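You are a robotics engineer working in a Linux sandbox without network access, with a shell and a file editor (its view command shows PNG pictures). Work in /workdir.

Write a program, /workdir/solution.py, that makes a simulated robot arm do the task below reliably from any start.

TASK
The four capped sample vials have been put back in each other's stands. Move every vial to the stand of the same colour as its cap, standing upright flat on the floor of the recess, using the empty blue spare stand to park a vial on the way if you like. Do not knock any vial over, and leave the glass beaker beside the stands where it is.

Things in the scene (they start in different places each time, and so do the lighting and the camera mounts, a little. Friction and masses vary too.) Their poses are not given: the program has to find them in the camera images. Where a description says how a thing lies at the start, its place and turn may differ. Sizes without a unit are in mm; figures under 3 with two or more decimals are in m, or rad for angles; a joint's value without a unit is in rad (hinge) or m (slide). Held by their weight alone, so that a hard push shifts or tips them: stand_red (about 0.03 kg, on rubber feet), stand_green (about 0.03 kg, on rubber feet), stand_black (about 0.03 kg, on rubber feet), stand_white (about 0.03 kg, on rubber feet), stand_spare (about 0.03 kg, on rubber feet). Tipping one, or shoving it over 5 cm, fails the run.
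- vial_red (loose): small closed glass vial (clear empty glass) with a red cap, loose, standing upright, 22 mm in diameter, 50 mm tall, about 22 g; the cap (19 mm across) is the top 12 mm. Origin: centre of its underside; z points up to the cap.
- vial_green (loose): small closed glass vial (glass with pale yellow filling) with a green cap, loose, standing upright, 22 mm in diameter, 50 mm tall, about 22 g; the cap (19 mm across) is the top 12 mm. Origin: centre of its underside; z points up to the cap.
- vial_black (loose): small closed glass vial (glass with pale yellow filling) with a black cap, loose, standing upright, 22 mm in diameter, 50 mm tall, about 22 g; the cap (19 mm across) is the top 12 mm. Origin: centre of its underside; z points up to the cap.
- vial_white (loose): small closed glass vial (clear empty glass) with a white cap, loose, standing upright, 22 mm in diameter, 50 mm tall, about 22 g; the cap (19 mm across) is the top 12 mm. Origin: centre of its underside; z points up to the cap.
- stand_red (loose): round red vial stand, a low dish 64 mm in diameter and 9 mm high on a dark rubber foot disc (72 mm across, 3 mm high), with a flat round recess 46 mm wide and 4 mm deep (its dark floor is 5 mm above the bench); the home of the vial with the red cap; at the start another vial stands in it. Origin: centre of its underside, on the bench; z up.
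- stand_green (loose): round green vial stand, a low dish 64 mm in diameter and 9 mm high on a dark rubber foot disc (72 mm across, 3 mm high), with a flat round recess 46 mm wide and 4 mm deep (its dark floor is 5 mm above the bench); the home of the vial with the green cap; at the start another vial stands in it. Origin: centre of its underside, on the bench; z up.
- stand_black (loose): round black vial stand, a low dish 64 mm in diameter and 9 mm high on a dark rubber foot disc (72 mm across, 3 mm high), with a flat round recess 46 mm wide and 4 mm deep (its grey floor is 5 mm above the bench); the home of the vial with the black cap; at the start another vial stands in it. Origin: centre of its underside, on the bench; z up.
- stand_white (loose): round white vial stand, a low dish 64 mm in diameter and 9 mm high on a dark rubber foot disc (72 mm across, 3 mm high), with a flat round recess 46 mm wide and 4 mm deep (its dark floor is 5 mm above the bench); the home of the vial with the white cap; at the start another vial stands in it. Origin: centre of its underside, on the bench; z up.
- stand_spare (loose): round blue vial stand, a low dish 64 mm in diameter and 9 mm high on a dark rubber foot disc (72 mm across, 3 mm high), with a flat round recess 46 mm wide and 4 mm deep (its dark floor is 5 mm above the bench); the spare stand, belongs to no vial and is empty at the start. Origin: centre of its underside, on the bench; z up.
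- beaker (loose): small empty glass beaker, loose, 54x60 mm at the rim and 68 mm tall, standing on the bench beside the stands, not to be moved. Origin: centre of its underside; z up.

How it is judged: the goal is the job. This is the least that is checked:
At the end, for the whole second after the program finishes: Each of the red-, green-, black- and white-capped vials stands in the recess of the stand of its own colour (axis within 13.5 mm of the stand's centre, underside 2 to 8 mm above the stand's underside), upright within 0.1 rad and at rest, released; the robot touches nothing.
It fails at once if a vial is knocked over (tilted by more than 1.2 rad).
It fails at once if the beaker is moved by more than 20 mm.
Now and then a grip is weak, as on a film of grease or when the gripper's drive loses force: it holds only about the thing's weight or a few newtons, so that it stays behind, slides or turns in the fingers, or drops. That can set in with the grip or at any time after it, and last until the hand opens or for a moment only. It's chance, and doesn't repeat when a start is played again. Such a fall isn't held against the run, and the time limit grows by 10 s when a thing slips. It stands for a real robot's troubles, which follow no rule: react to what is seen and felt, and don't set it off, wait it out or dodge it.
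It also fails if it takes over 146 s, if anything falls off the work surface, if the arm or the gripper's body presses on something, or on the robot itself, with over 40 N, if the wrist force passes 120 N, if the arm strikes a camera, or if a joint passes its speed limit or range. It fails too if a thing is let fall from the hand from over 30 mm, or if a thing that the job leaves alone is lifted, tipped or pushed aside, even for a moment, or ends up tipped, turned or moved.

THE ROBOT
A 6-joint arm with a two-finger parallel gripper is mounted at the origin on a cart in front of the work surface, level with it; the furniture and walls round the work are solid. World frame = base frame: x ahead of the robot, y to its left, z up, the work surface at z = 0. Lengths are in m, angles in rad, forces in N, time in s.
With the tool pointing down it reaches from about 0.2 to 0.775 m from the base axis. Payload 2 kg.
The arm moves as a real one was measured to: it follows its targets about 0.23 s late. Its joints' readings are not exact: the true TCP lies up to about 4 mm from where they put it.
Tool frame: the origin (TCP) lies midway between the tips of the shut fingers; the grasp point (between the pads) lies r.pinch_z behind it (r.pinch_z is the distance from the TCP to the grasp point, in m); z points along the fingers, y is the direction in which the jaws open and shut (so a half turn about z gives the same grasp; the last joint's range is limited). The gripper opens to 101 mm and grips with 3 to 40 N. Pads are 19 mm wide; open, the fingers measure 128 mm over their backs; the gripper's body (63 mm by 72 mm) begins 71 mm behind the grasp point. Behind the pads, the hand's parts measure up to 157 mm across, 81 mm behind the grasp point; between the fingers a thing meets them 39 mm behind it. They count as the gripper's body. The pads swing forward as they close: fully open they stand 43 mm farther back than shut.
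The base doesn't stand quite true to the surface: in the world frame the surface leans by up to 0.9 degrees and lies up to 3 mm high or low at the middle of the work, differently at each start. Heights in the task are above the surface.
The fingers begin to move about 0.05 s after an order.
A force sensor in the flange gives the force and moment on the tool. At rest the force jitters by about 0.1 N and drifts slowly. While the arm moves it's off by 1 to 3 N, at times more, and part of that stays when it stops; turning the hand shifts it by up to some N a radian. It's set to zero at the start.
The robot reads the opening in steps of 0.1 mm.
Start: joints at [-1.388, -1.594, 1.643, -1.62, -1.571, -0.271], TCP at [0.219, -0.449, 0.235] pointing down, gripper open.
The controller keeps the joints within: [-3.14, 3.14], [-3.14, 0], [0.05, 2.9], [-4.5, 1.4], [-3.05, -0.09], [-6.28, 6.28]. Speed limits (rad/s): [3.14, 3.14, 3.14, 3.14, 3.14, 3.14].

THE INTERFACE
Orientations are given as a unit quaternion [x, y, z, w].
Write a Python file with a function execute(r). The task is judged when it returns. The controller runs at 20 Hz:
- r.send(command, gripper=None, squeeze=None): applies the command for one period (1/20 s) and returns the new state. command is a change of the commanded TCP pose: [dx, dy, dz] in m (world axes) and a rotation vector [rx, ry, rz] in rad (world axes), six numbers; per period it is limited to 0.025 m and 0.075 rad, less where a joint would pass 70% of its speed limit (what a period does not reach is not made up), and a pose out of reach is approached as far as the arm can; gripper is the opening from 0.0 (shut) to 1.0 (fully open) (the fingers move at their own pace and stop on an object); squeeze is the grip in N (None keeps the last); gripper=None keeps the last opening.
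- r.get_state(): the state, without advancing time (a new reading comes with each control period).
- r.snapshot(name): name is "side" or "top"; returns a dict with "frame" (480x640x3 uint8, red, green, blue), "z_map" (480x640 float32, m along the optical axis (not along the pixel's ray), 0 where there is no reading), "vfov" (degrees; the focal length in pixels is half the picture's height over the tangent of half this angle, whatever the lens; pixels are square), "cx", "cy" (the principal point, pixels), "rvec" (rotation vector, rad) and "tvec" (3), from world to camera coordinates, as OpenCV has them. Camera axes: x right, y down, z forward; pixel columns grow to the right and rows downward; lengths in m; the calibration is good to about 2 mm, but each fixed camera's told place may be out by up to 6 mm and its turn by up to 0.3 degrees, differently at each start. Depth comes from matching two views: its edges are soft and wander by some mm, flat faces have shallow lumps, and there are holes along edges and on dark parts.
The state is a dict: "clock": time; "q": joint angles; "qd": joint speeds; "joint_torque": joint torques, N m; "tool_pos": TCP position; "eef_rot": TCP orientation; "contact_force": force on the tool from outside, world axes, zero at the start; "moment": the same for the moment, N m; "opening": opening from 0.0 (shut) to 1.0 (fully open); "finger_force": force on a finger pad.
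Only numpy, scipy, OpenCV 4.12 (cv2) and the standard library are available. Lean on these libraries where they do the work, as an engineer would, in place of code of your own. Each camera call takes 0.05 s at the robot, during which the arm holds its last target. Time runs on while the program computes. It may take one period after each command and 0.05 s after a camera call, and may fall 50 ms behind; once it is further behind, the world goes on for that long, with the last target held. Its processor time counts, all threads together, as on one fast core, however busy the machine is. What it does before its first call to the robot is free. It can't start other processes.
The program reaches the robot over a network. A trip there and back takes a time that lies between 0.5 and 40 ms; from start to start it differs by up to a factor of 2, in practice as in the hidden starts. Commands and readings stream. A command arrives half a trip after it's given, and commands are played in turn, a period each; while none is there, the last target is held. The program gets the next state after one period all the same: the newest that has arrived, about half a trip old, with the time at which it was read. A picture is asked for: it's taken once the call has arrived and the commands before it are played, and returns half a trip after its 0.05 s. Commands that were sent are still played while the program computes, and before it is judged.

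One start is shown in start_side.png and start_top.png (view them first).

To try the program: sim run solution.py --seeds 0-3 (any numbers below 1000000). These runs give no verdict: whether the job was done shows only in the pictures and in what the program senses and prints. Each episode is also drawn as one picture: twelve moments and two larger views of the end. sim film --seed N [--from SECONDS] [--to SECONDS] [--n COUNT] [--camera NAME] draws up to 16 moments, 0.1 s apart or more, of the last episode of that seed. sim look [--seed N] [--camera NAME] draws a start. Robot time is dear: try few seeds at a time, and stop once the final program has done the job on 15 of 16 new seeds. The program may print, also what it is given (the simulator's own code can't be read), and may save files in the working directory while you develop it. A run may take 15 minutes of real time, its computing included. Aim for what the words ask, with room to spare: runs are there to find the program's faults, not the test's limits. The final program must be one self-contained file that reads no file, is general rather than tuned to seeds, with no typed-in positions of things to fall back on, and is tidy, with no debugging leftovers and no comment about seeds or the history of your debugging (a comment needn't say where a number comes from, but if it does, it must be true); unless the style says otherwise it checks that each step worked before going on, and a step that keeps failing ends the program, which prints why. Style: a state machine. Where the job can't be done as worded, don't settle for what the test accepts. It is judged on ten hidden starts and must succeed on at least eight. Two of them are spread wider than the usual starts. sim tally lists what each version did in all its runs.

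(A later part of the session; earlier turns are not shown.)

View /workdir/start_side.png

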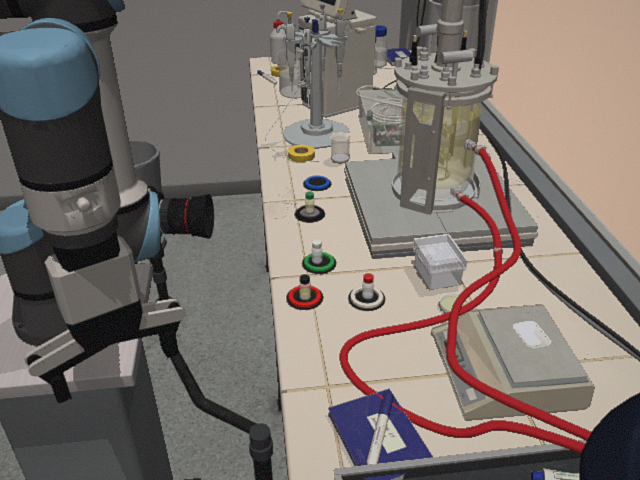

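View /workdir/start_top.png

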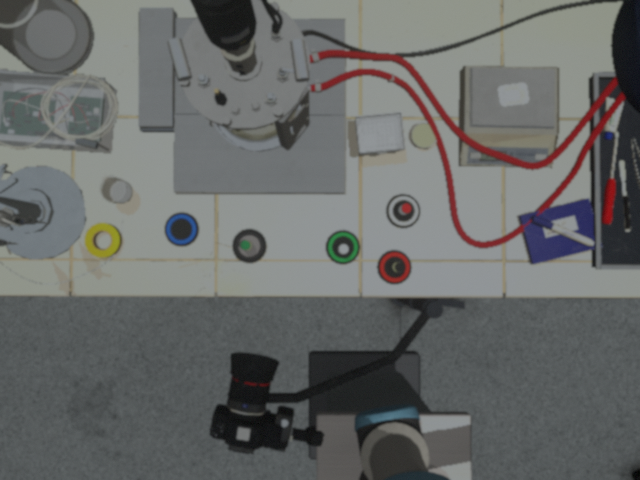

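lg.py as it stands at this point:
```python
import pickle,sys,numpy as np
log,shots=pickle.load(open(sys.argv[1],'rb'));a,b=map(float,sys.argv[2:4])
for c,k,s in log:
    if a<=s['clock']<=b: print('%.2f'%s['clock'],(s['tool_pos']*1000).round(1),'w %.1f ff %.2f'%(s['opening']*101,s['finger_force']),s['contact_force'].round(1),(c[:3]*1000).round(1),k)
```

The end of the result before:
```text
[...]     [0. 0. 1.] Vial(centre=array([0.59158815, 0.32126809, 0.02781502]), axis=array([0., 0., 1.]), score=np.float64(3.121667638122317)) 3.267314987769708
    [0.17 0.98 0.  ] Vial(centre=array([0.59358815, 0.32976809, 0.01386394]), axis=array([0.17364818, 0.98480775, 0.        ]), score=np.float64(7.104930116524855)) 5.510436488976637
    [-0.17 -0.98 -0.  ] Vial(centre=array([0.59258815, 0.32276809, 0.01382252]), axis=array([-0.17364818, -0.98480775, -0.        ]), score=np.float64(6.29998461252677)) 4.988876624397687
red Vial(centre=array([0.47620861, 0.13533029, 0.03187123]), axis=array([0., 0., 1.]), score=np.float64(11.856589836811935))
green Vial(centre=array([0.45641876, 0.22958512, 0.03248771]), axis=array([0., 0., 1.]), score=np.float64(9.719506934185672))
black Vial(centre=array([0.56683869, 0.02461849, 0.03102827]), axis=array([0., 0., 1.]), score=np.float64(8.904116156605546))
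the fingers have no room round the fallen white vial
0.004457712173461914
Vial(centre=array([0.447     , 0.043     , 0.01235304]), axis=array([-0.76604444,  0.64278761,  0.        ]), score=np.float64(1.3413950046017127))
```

```bash
cd /workdir; cat > inj.py <<'E'

class Inj(Job):
    """Test rig: lets the vial go for a moment at a random point of some carries."""
    left = 3
    def look(self):
        n = super().look()
        if self.transfer: v = self.scene.vials[self.transfer.colour]; self.say(f"   seen {self.transfer.colour} {v.centre.round(3)} {v.axis.round(2)} {v.score:.1f} stand {self.scene.from_stands(v.centre)[0]:.3f}")
        return n
    def carry(self):
        if not self.left or self.transfer.fallen or self.setbacks[f"the {self.transfer.colour} vial is slipping"]: return super().carry()
        self.left -= 1
        rng = np.random.default_rng(); L = np.linalg.norm(np.diff(self.transfer.way, axis=0), axis=1).sum()
        at = int(rng.uniform(3, L / CARRY_SPEED / PERIOD + 8)); n = [0]; real = self.robot.send
        def send(c, **k):
            n[0] += 1
            if n[0] == at: k = dict(gripper=0.0235 / STROKE); self.say(f"   INJECT at {self.arm.tcp.round(3)} stand {self.scene.from_stands(self.arm.tcp)[0]:.3f}")
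            if n[0] == at + 2: k = dict(gripper=0.0); self.robot.send = real
            return real(c, **k)
        self.robot.send = send
        gf = self.grip_failing; self.grip_failing = lambda: gf() and not at <= n[0] < at + 2
        out = super().carry(); del self.grip_failing
        return out
Job = Inj
E
cat solution.py inj.py wrap.py > dev.py; sim run dev.py --seeds 2-4
```

```text
seed 2: ran (72.5 s, 4.01 s of it while the program computed)
  peaks (forces smoothed over 0.04 s; joint_speed as a share of its limit): {'wrist_N': 21.45, 'joint_speed': 0.47}
  printed:
       7.9 s  moving the red vial to the spare stand
      13.4 s     INJECT at [0.461 0.209 0.051] stand 0.053
      13.5 s  the red vial is slipping
      16.7 s     seen red [0.461 0.251 0.023] [0. 0. 1.] 5.0 stand 0.077
      16.7 s  moving the black vial to the black stand
      21.8 s     INJECT at [0.511 0.069 0.049] stand 0.002
      22.0 s  the black vial is slipping
      26.6 s     seen black [0.516 0.066 0.026] [0. 0. 1.] 9.3 stand 0.005
      26.6 s  moving the black vial to the black stand
      36.5 s     seen black [0.469 0.157 0.027] [0. 0. 1.] 9.9 stand 0.001
      36.5 s  moving the green vial to the green stand
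      43.4 s     INJECT at [0.512 0.056 0.049] stand 0.013
      43.6 s  the green vial is slipping
      46.8 s     seen green [0.512 0.068 0.026] [0. 0. 1.] 12.8 stand 0.001
      46.8 s  moving the white vial to the white stand
      59.8 s     seen white [ 0.581 -0.097  0.025] [0. 0. 1.] 10.9 stand 0.001
      59.8 s  moving the red vial to the red stand
      70.2 s     seen red [0.529 0.29  0.028] [0. 0. 1.] 11.6 stand 0.002
      70.2 s  done: every vial stands in its own stand (mm off centre: red 2.1, green 0.7, black 0.5, white 1.4)
    data/r_423455662
seed 3: ran (101.27 s, 6.26 s of it while the program computed)
  peaks (forces smoothed over 0.04 s; joint_speed as a share of its limit): {'wrist_N': 17.57, 'joint_speed': 0.65}
  printed:
       7.7 s  moving the white vial to the spare stand
      12.6 s     INJECT at [0.508 0.345 0.049] stand 0.040
      12.7 s  the white vial is slipping
      16.8 s  the white vial lies on its side and may be rolling
      16.8 s     seen white [0.509 0.343 0.008] [-0.94 -0.34  0.  ] 8.8 stand 0.043
      16.8 s     seen white [0.509 0.343 0.008] [-0.94 -0.34  0.  ] 8.4 stand 0.043
      16.8 s  picking up the fallen white vial
    the green stand has shifted
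      33.8 s     seen white [0.54  0.197 0.021] [0. 0. 1.] 6.7 stand 0.079
      33.8 s  moving the green vial to the green stand
      40.4 s     INJECT at [0.505 0.076 0.049] stand 0.068
      40.6 s  the green vial is slipping
      43.8 s     seen green [0.475 0.104 0.021] [0. 0. 1.] 6.9 stand 0.100
      43.8 s  moving the green vial to the green stand
      55.4 s     seen green [0.498 0.386 0.026] [0. 0. 1.] 13.8 stand 0.003
      55.4 s  moving the white vial to the white stand
      66.4 s     seen white [0.562 0.04  0.026] [0. 0. 1.] 9.4 stand 0.001
      66.4 s  moving the red vial to the spare stand
      73.5 s     INJECT at [0.517 0.114 0.049] stand 0.086
      73.6 s  the red vial is slipping
      77.0 s     seen red [0.529 0.148 0.021] [0. 0. 1.] 4.9 stand 0.087
      77.0 s  moving the black vial to the black stand
      88.9 s     seen black [ 0.503 -0.107  0.026] [0. 0. 1.] 10.0 stand 0.001
      88.9 s  moving the red vial to the red stand
      99.0 s     seen red [0.461 0.202 0.026] [0. 0. 1.] 11.1 stand 0.001
      99.0 s  done: every vial stands in its own stand (mm off centre: red 0.5, green 1.8, black 1.6, white 0.0)
    data/r_423562972
seed 4: ran (101.52 s, 6.34 s of it while the program computed)
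  peaks (forces smoothed over 0.04 s; joint_speed as a share of its limit): {'wrist_N': 20.38, 'joint_speed': 0.63}
  printed:
       7.6 s  moving the white vial to the spare stand
      13.0 s     INJECT at [ 0.586 -0.007  0.055] stand 0.017
      13.1 s  the white vial is slipping
      17.3 s  the white vial lies on its side and may be rolling
      17.3 s     seen white [ 0.518 -0.038  0.014] [-0.87  0.5   0.  ] 3.3 stand 0.043
      17.3 s     seen white [ 0.518 -0.037  0.014] [-0.87  0.5   0.  ] 3.7 stand 0.044
      17.3 s  picking up the fallen white vial
      33.4 s     seen white [0.52  0.003 0.027] [0. 0. 1.] 5.1 stand 0.079
      33.4 s  moving the green vial to the green stand
      39.8 s     INJECT at [0.46  0.311 0.056] stand 0.082
      40.0 s  the green vial is slipping
      43.1 s     seen green [0.46  0.272 0.028] [0. 0. 1.] 6.7 stand 0.098
      43.1 s  moving the green vial to the green stand
      56.6 s     seen green [0.6   0.004 0.032] [0. 0. 1.] 12.9 stand 0.002
      56.6 s  moving the white vial to the white stand
      69.5 s     seen white [0.47  0.392 0.033] [0. 0. 1.] 11.5 stand 0.002
      69.5 s  moving the black vial to the spare stand
      75.1 s     INJECT at [0.496 0.174 0.056] stand 0.031
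      75.2 s  the black vial is slipping
      78.5 s     seen black [0.47  0.152 0.028] [0. 0. 1.] 4.3 stand 0.066
      78.5 s  moving the red vial to the red stand
      88.8 s     seen red [0.52  0.195 0.032] [0. 0. 1.] 10.4 stand 0.001
      88.8 s  moving the black vial to the black stand
      99.3 s     seen black [0.517 0.094 0.032] [0. 0. 1.] 7.0 stand 0.001
      99.3 s  done: every vial stands in its own stand (mm off centre: red 1.6, green 1.8, black 1.1, white 1.6)
    data/r_424043288
seed 2 drawn, picture: /workdir/pics/film_11_2.png
seed 3 drawn, picture: /workdir/pics/film_11_3.png
seed 4 drawn, picture: /workdir/pics/film_11_4.png
3 run
```

View /workdir/pics/film_11_3.png

```bash
cd /workdir; sim film --seed 4 --from 12.5 --to 32 --n 16; sim tally
```

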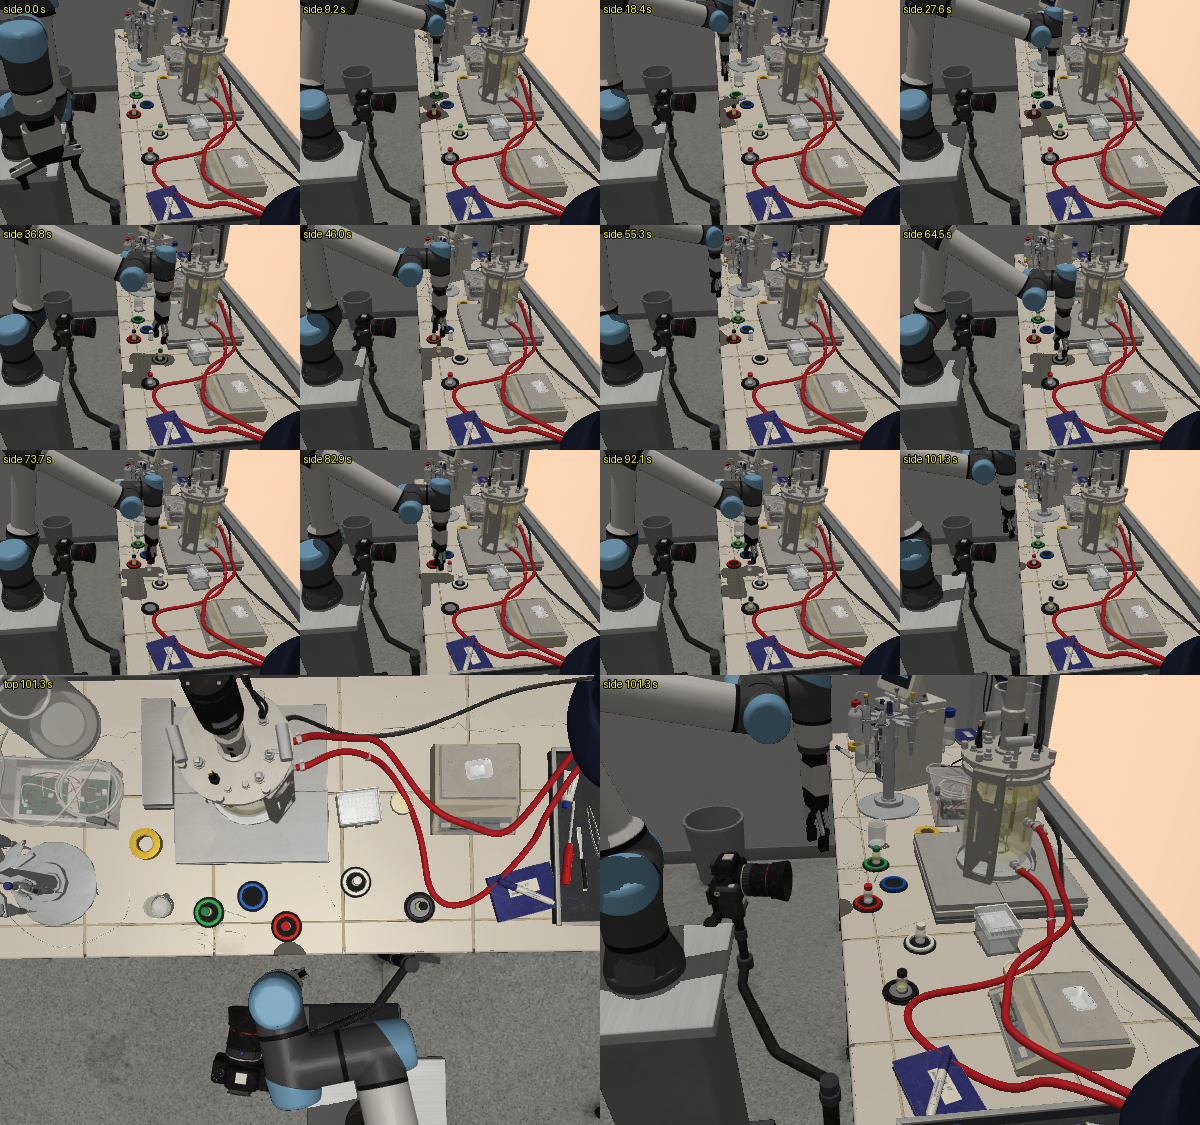

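```text
picture: /workdir/pics/part_0_4.png
version 1, cap.py: 4 runs, on seeds 0-3; peak wrist force 0 N, highest fall 0 mm, largest shift of a thing to be left alone 0 mm
version 2, probe.py: 1 runs, on seeds 0; peak wrist force 53 N, highest fall 0 mm, largest shift of a thing to be left alone 0 mm
version 3, dev.py: 2 runs, on seeds 0-1; peak wrist force 21 N, highest fall 0 mm, largest shift of a thing to be left alone 0 mm
version 4, dev.py: 1 runs, on seeds 0; peak wrist force 4 N, highest fall 5 mm, largest shift of a thing to be left alone 0 mm
version 5, dev.py: 3 runs, on seeds 2-4; peak wrist force 21 N, highest fall 19 mm, largest shift of a thing to be left alone 0 mm
The program as it stands hasn't run.
```

View /workdir/pics/part_0_4.png

```bash
cd /workdir; cat > sheet.py <<'E'
# crops of the looks in recorded runs: python sheet.py dir t0 t1 ...
import sys,glob,pickle,cv2,numpy as np
exec(open('solution.py').read())
rows=[]
for spec in sys.argv[1:]:
    d,x,y,*ts=spec.split(',');S=sum((pickle.load(open(f,'rb')) for f in sorted(glob.glob('data/'+d+'/s*.pkl'))),[]);row=[]
    for t in ts:
        for n in('top','side'):
            sh=min((s for s in S if s[0]==n),key=lambda s:abs(s[1]['clock']-float(t)))[2];u=np.int32(Camera(sh).project(np.array([float(x),float(y),.02])))-45
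            row.append(cv2.resize(sh['frame'][u[1]:u[1]+90,u[0]:u[0]+90,::-1],None,fx=3.5,fy=3.5,interpolation=cv2.INTER_CUBIC))
    rows.append(np.hstack(row))
cv2.imwrite('a.png',np.vstack(rows))
E
python3 sheet.py r_423562972,.51,.29,8,17,34 r_424043288,.54,-.03,8,17,34; python3 lg.py data/r_423562972/log.pkl 20 26.5 | awk 'NR%3==0'
```

View /workdir/a.png

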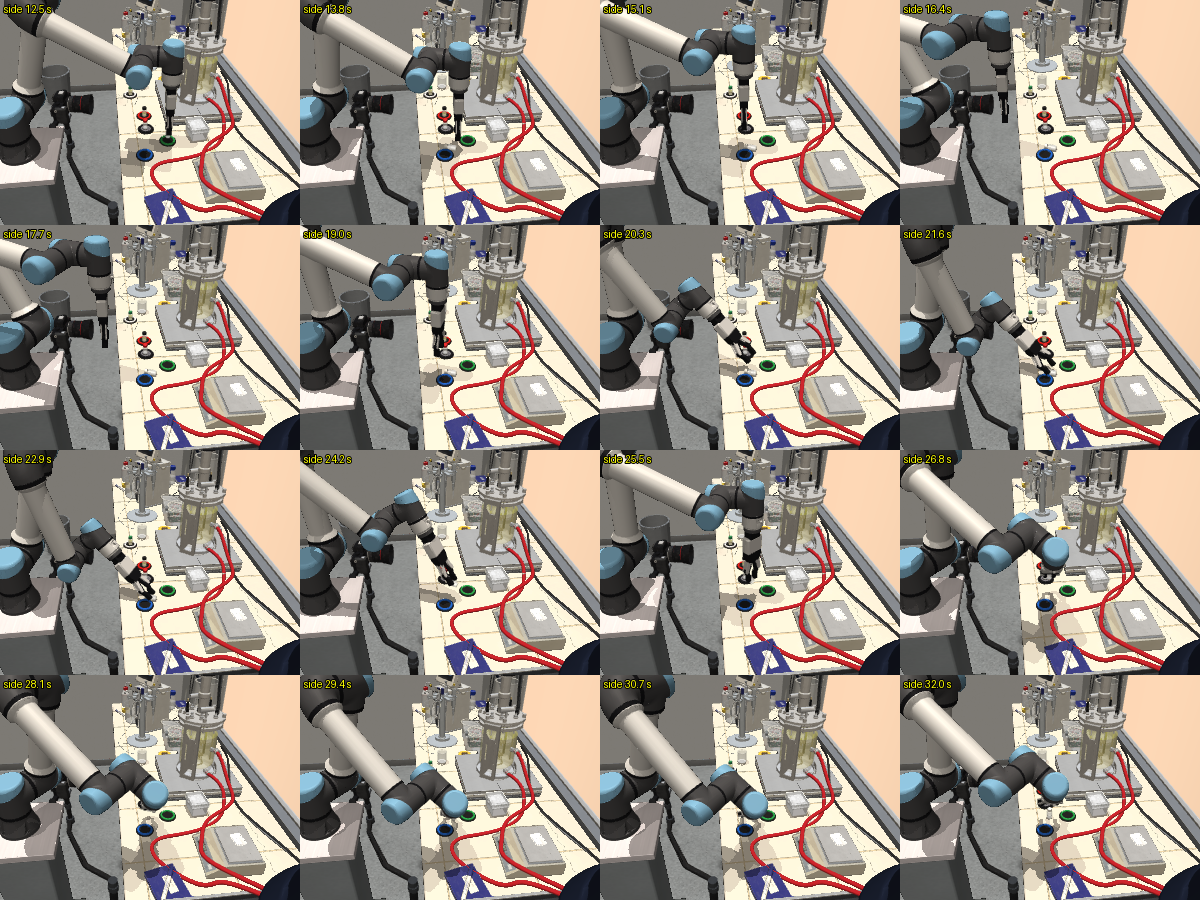

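```text
20.14 [518.1 346.3  55.8] w 43.9 ff 0.00 [-1.8 -0.5 -1.2] [ 0.   0.  -3.2] {}
20.29 [518.1 346.3  44.6] w 43.9 ff 0.00 [-1.8  0.4 -1.3] [ 0.   0.  -1.9] {}
20.44 [518.  346.3  35.9] w 43.9 ff 0.00 [-1.6 -0.2 -0.7] [ 0.   0.  -0.8] {}
20.59 [517.9 346.2  30.6] w 43.9 ff 0.00 [-0.9  0.2 -0.4] [ 0.   0.  -0.8] {}
20.74 [517.9 346.2  27.3] w 43.9 ff 0.00 [-2.2 -0.5 -0.3] [ 0.   0.  -0.8] {}
20.89 [517.9 346.2  24.6] w 43.9 ff 0.00 [-1.1 -0.2  0.1] [ 0.   0.  -0.8] {}
21.04 [517.9 346.2  22.1] w 43.9 ff 0.00 [-1.5  0.4 -0.7] [ 0.   0.  -0.8] {}
21.19 [517.9 346.2  19.7] w 43.9 ff 0.00 [-0.9  0.5 -0.4] [ 0.   0.  -0.8] {}
21.34 [517.9 346.2  17.3] w 43.9 ff 0.00 [-1.4 -0.  -0.8] [ 0.   0.  -0.7] {}
21.49 [517.9 346.2  15. ] w 43.9 ff 0.00 [-0.9  0.3  0. ] [ 0.   0.  -0.4] {}
21.64 [517.9 346.2  13.1] w 43.9 ff 0.00 [-1.4 -0.1 -0.3] [ 0.  0. -0.] {}
21.79 [517.9 346.2  12.1] w 43.9 ff 0.00 [-1.1  0.1 -0.1] [0. 0. 0.] {'gripper': 0.0, 'squeeze': 10.0}
21.94 [517.9 346.2  11.8] w 28.4 ff 0.33 [-1.6  0.8  0.4] [0. 0. 0.] {}
22.09 [518.3 346.3  12.4] w 21.7 ff 10.41 [-1.1 -0.5  3.9] [0. 0. 0.] {}
22.24 [518.3 346.3  12.3] w 20.7 ff 14.92 [-0.8 -0.4  3.5] [0.  0.  0.9] {}
22.39 [518.1 346.3  12.7] w 20.7 ff 13.16 [-1.3  0.2  0.1] [0.  0.  2.6] {}
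22.54 [517.8 346.2  16.1] w 20.7 ff 12.54 [-1.  -0.  -0.4] [0. 0. 4.] {}
22.69 [517.9 346.2  24.2] w 20.7 ff 12.54 [-1.3 -0.3 -0.1] [0. 0. 4.] {}
22.84 [518.  346.3  34.9] w 20.7 ff 12.54 [-0.9  0.  -1.5] [0. 0. 4.] {}
22.99 [518.  346.3  46.6] w 20.7 ff 12.54 [-0.7 -0.5 -1.5] [0. 0. 4.] {}
23.14 [518.  346.3  58.5] w 20.7 ff 12.54 [-1.1 -0.5 -0.8] [0. 0. 4.] {}
23.29 [518.  346.3  70.3] w 20.7 ff 12.54 [-1.  -0.1 -1.3] [0.  0.  2.5] {}
23.44 [518.2 346.4  79.9] w 20.7 ff 12.54 [-1.   0.5 -1.7] [0.  0.  0.8] {}
23.59 [519.5 347.   85.1] w 20.7 ff 12.54 [-1.8 -0.2 -1.9] [0. 0. 0.] {}
23.74 [521.4 347.7  86.3] w 20.7 ff 12.54 [-1.5  0.2 -1. ] [0. 0. 0.] {}
23.89 [522.1 348.   86.6] w 20.7 ff 12.54 [-0.3  1.8  0.1] [0. 0. 0.] {}
24.04 [521.7 347.7  87.6] w 20.7 ff 12.54 [ 0.4  1.  -0.4] [0. 0. 0.] {}
24.19 [520.2 347.1  89. ] w 20.7 ff 12.54 [-0.7  0.2 -0.7] [0. 0. 0.] {}
24.34 [518.9 346.6  90.1] w 20.7 ff 12.54 [-0.9  0.4 -1.7] [ 0.1 -0.4  0. ] {}
24.49 [518.3 346.   90.6] w 20.7 ff 12.54 [-1.6  0.2 -0.3] [ 0.2 -1.2  0. ] {}
24.64 [518.4 344.2  90.8] w 20.7 ff 12.54 [-1.  -0.4 -0.4] [ 0.4 -1.8  0. ] {}
24.79 [519.2 340.5  90.8] w 20.7 ff 12.54 [-1.7  0.8 -0.5] [ 0.4 -1.8  0. ] {}
24.94 [520.2 335.6  90.9] w 20.7 ff 12.54 [-1.2  0.5 -0.1] [ 0.4 -1.8  0. ] {}
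25.09 [521.3 330.3  90.9] w 20.7 ff 12.54 [-0.2  0.8 -0.8] [ 0.4 -1.8  0. ] {}
25.24 [522.5 324.9  90.9] w 20.7 ff 12.54 [ 0.1  1.7 -0.8] [ 0.4 -1.8  0. ] {}
25.39 [523.6 319.5  90.9] w 20.7 ff 12.54 [0.1 1.2 0.1] [ 0.4 -1.8  0. ] {}
25.54 [524.8 314.1  90.9] w 20.7 ff 12.54 [ 0.5  0.6 -0.3] [ 0.4 -1.8  0. ] {}
25.69 [526.  308.6  90.9] w 20.7 ff 12.54 [ 0.1 -0.6  0.4] [ 0.4 -1.8  0. ] {}
25.84 [527.1 303.2  90.9] w 20.7 ff 12.54 [ 0.3  0.  -0.5] [ 0.4 -1.8  0. ] {}
25.99 [528.3 297.7  90.9] w 20.7 ff 12.54 [-0.3  0.6 -2.1] [ 0.4 -1.8  0. ] {}
26.14 [529.4 292.3  91. ] w 20.7 ff 12.54 [ 0.8  0.7 -0.5] [ 0.4 -1.8  0. ] {}
26.29 [530.6 286.8  91. ] w 20.7 ff 12.54 [ 1.2  0.3 -0.9] [ 0.4 -1.8  0. ] {}
26.44 [531.8 281.4  91. ] w 20.7 ff 12.54 [ 0.8  0.3 -1. ] [ 0.4 -1.8  0. ] {}
```

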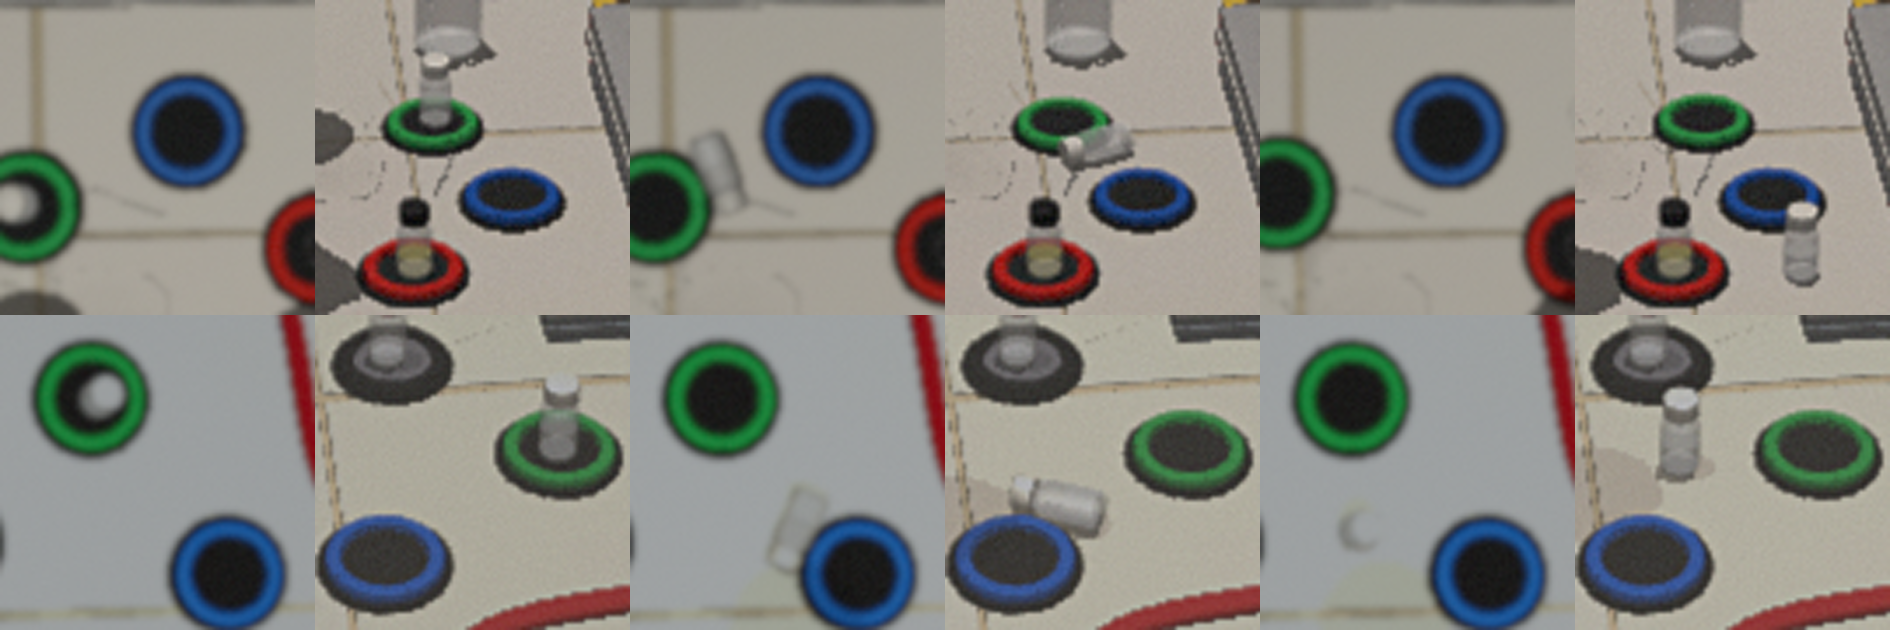

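```bash
cd /workdir; cat > fk.py <<'E'
import pickle,glob,numpy as np
from scipy.spatial.transform import Rotation as Ro
def fk(q):
    T=np.diag([-1.,-1,1,1]);o=[]
    for t,d,a,al in zip(q,[.1625,0,0,.1333,.0997,.0996],[0,-.425,-.3922,0,0,0],[np.pi/2,0,0,np.pi/2,-np.pi/2,0]):
        c,s,ca,sa=np.cos(t),np.sin(t),np.cos(al),np.sin(al)
        T=T@np.array([[c,-s*ca,s*sa,a*c],[s,c*ca,-c*sa,a*s],[0,sa,ca,d],[0,0,0,1]]);o.append(T[:3,3])
    return o
for d in('r_423562972','r_424043288','r_423455662'):
    log,_=pickle.load(open('data/%s/log.pkl'%d,'rb'))
    s=min((s for c,k,s in log),key=lambda s:fk(s['q'])[2][2]);o=fk(s['q']);z=Ro.from_quat(s['eef_rot']).apply([0,0,1])
    print(s['clock'],s['q'].round(2),np.round(o[2:5],3),(s['tool_pos']-o[4])@z,np.cross(s['tool_pos']-o[4],z).round(4))
    W=s['tool_pos']-.33*z;q1=np.arctan2(W[1],W[0])-np.arcsin(.133/np.hypot(*W[:2]));n=np.array([-np.sin(q1),np.cos(q1),0]);a=np.cross(n,z);a/=np.linalg.norm(a);print(' approx',(W+.1*a).round(3),(W+.1*a-.133*n).round(3))
    Q=np.array([s['q'] for c,k,s in log]);print(Q.min(0).round(2),Q.max(0).round(2))
    F=np.array([s['contact_force'][2] for c,k,s in log]);dz=np.array([c[2] for c,k,s in log]);w=np.array([s['opening']*101 for c,k,s in log])
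    m=(dz<-1e-4)&(w<25)&(w>15);print('Fz while lowering',np.percentile(F[m],[1,10,50,90,95]).round(1))
E
python3 fk.py; for s in 10 11 12 13 14 15 16 17 18 19 20 21; do sim look --seed $s >/dev/null; done; ls pics; sim tally | tail -2
```

```text
21.9417 [ 0.39 -1.14  2.38 -3.6  -1.6   0.03] [[0.282 0.115 0.177]
 [0.231 0.238 0.177]
 [0.297 0.265 0.247]] 0.3329445953608935 [-0.0007  0.0005 -0.0005]
 approx [0.233 0.24  0.175] [0.284 0.117 0.175]
[-1.39 -1.99  1.57 -3.6  -2.35 -0.42] [ 0.57 -1.08  2.46 -1.62 -1.32  4.83]
Fz while lowering [-0.8 -0.5 -0.1  0.5  0.7]
22.7 [-0.18 -1.25  2.57 -3.65 -1.81  0.24] [[ 0.226 -0.042  0.185]
 [ 0.25   0.089  0.185]
 [ 0.321  0.076  0.253]] 0.33280942198987273 [-0.0001  0.0008 -0.0005]
 approx [0.252 0.088 0.183] [ 0.228 -0.042  0.183]
[-1.39 -1.97  1.62 -3.65 -1.81 -0.42] [ 0.6  -1.2   2.57 -1.56 -0.95  2.76]
Fz while lowering [-1.4 -0.8 -0.1  0.4  0.6]
4.675 [-0.01 -1.59  2.32 -2.84 -1.56 -0.01] [[ 0.286 -0.004  0.327]
 [ 0.287  0.13   0.327]
 [ 0.372  0.128  0.379]] 0.3328833249563602 [-0.0006  0.0005 -0.0004]
 approx [0.289 0.13  0.324] [ 0.288 -0.003  0.324]
[-1.39 -1.95  1.54 -2.84 -1.88 -0.58] [ 0.64 -1.2   2.35 -1.62 -1.4   0.64]
Fz while lowering [-0.9 -0.5 -0.   0.5  0.7]
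film_11_2.png
film_11_3.png
film_11_4.png
film_5_0.png
film_7_0.png
film_7_1.png
film_8_0.png
look_1.png
look_10.png
look_11.png
look_12.png
look_2.png
look_3.png
look_4.png
look_5.png
look_6.png
look_7.png
look_8.png
look_9.png
part_0_4.png
version 5, dev.py: 3 runs, on seeds 2-4; peak wrist force 21 N, highest fall 19 mm, largest shift of a thing to be left alone 0 mm
The program as it stands hasn't run.
```

```bash
cd /workdir; python3 - <<'E'
import cv2,numpy as np
I=[cv2.imread('pics/look_%d.png'%i) for i in range(1,13)];print(I[0].shape)
if I[0].shape[1]>700: I=[cv2.resize(i,None,fx=.5,fy=.5,interpolation=cv2.INTER_AREA) for i in I];n=3
else: I=[i[100:420,200:480] for i in I];n=6
cv2.imwrite('a.png',np.vstack([np.hstack(I[i:i+n]) for i in range(0,12,n)]))
E
```

View /workdir/a.png

```text
(480, 640, 3)
```

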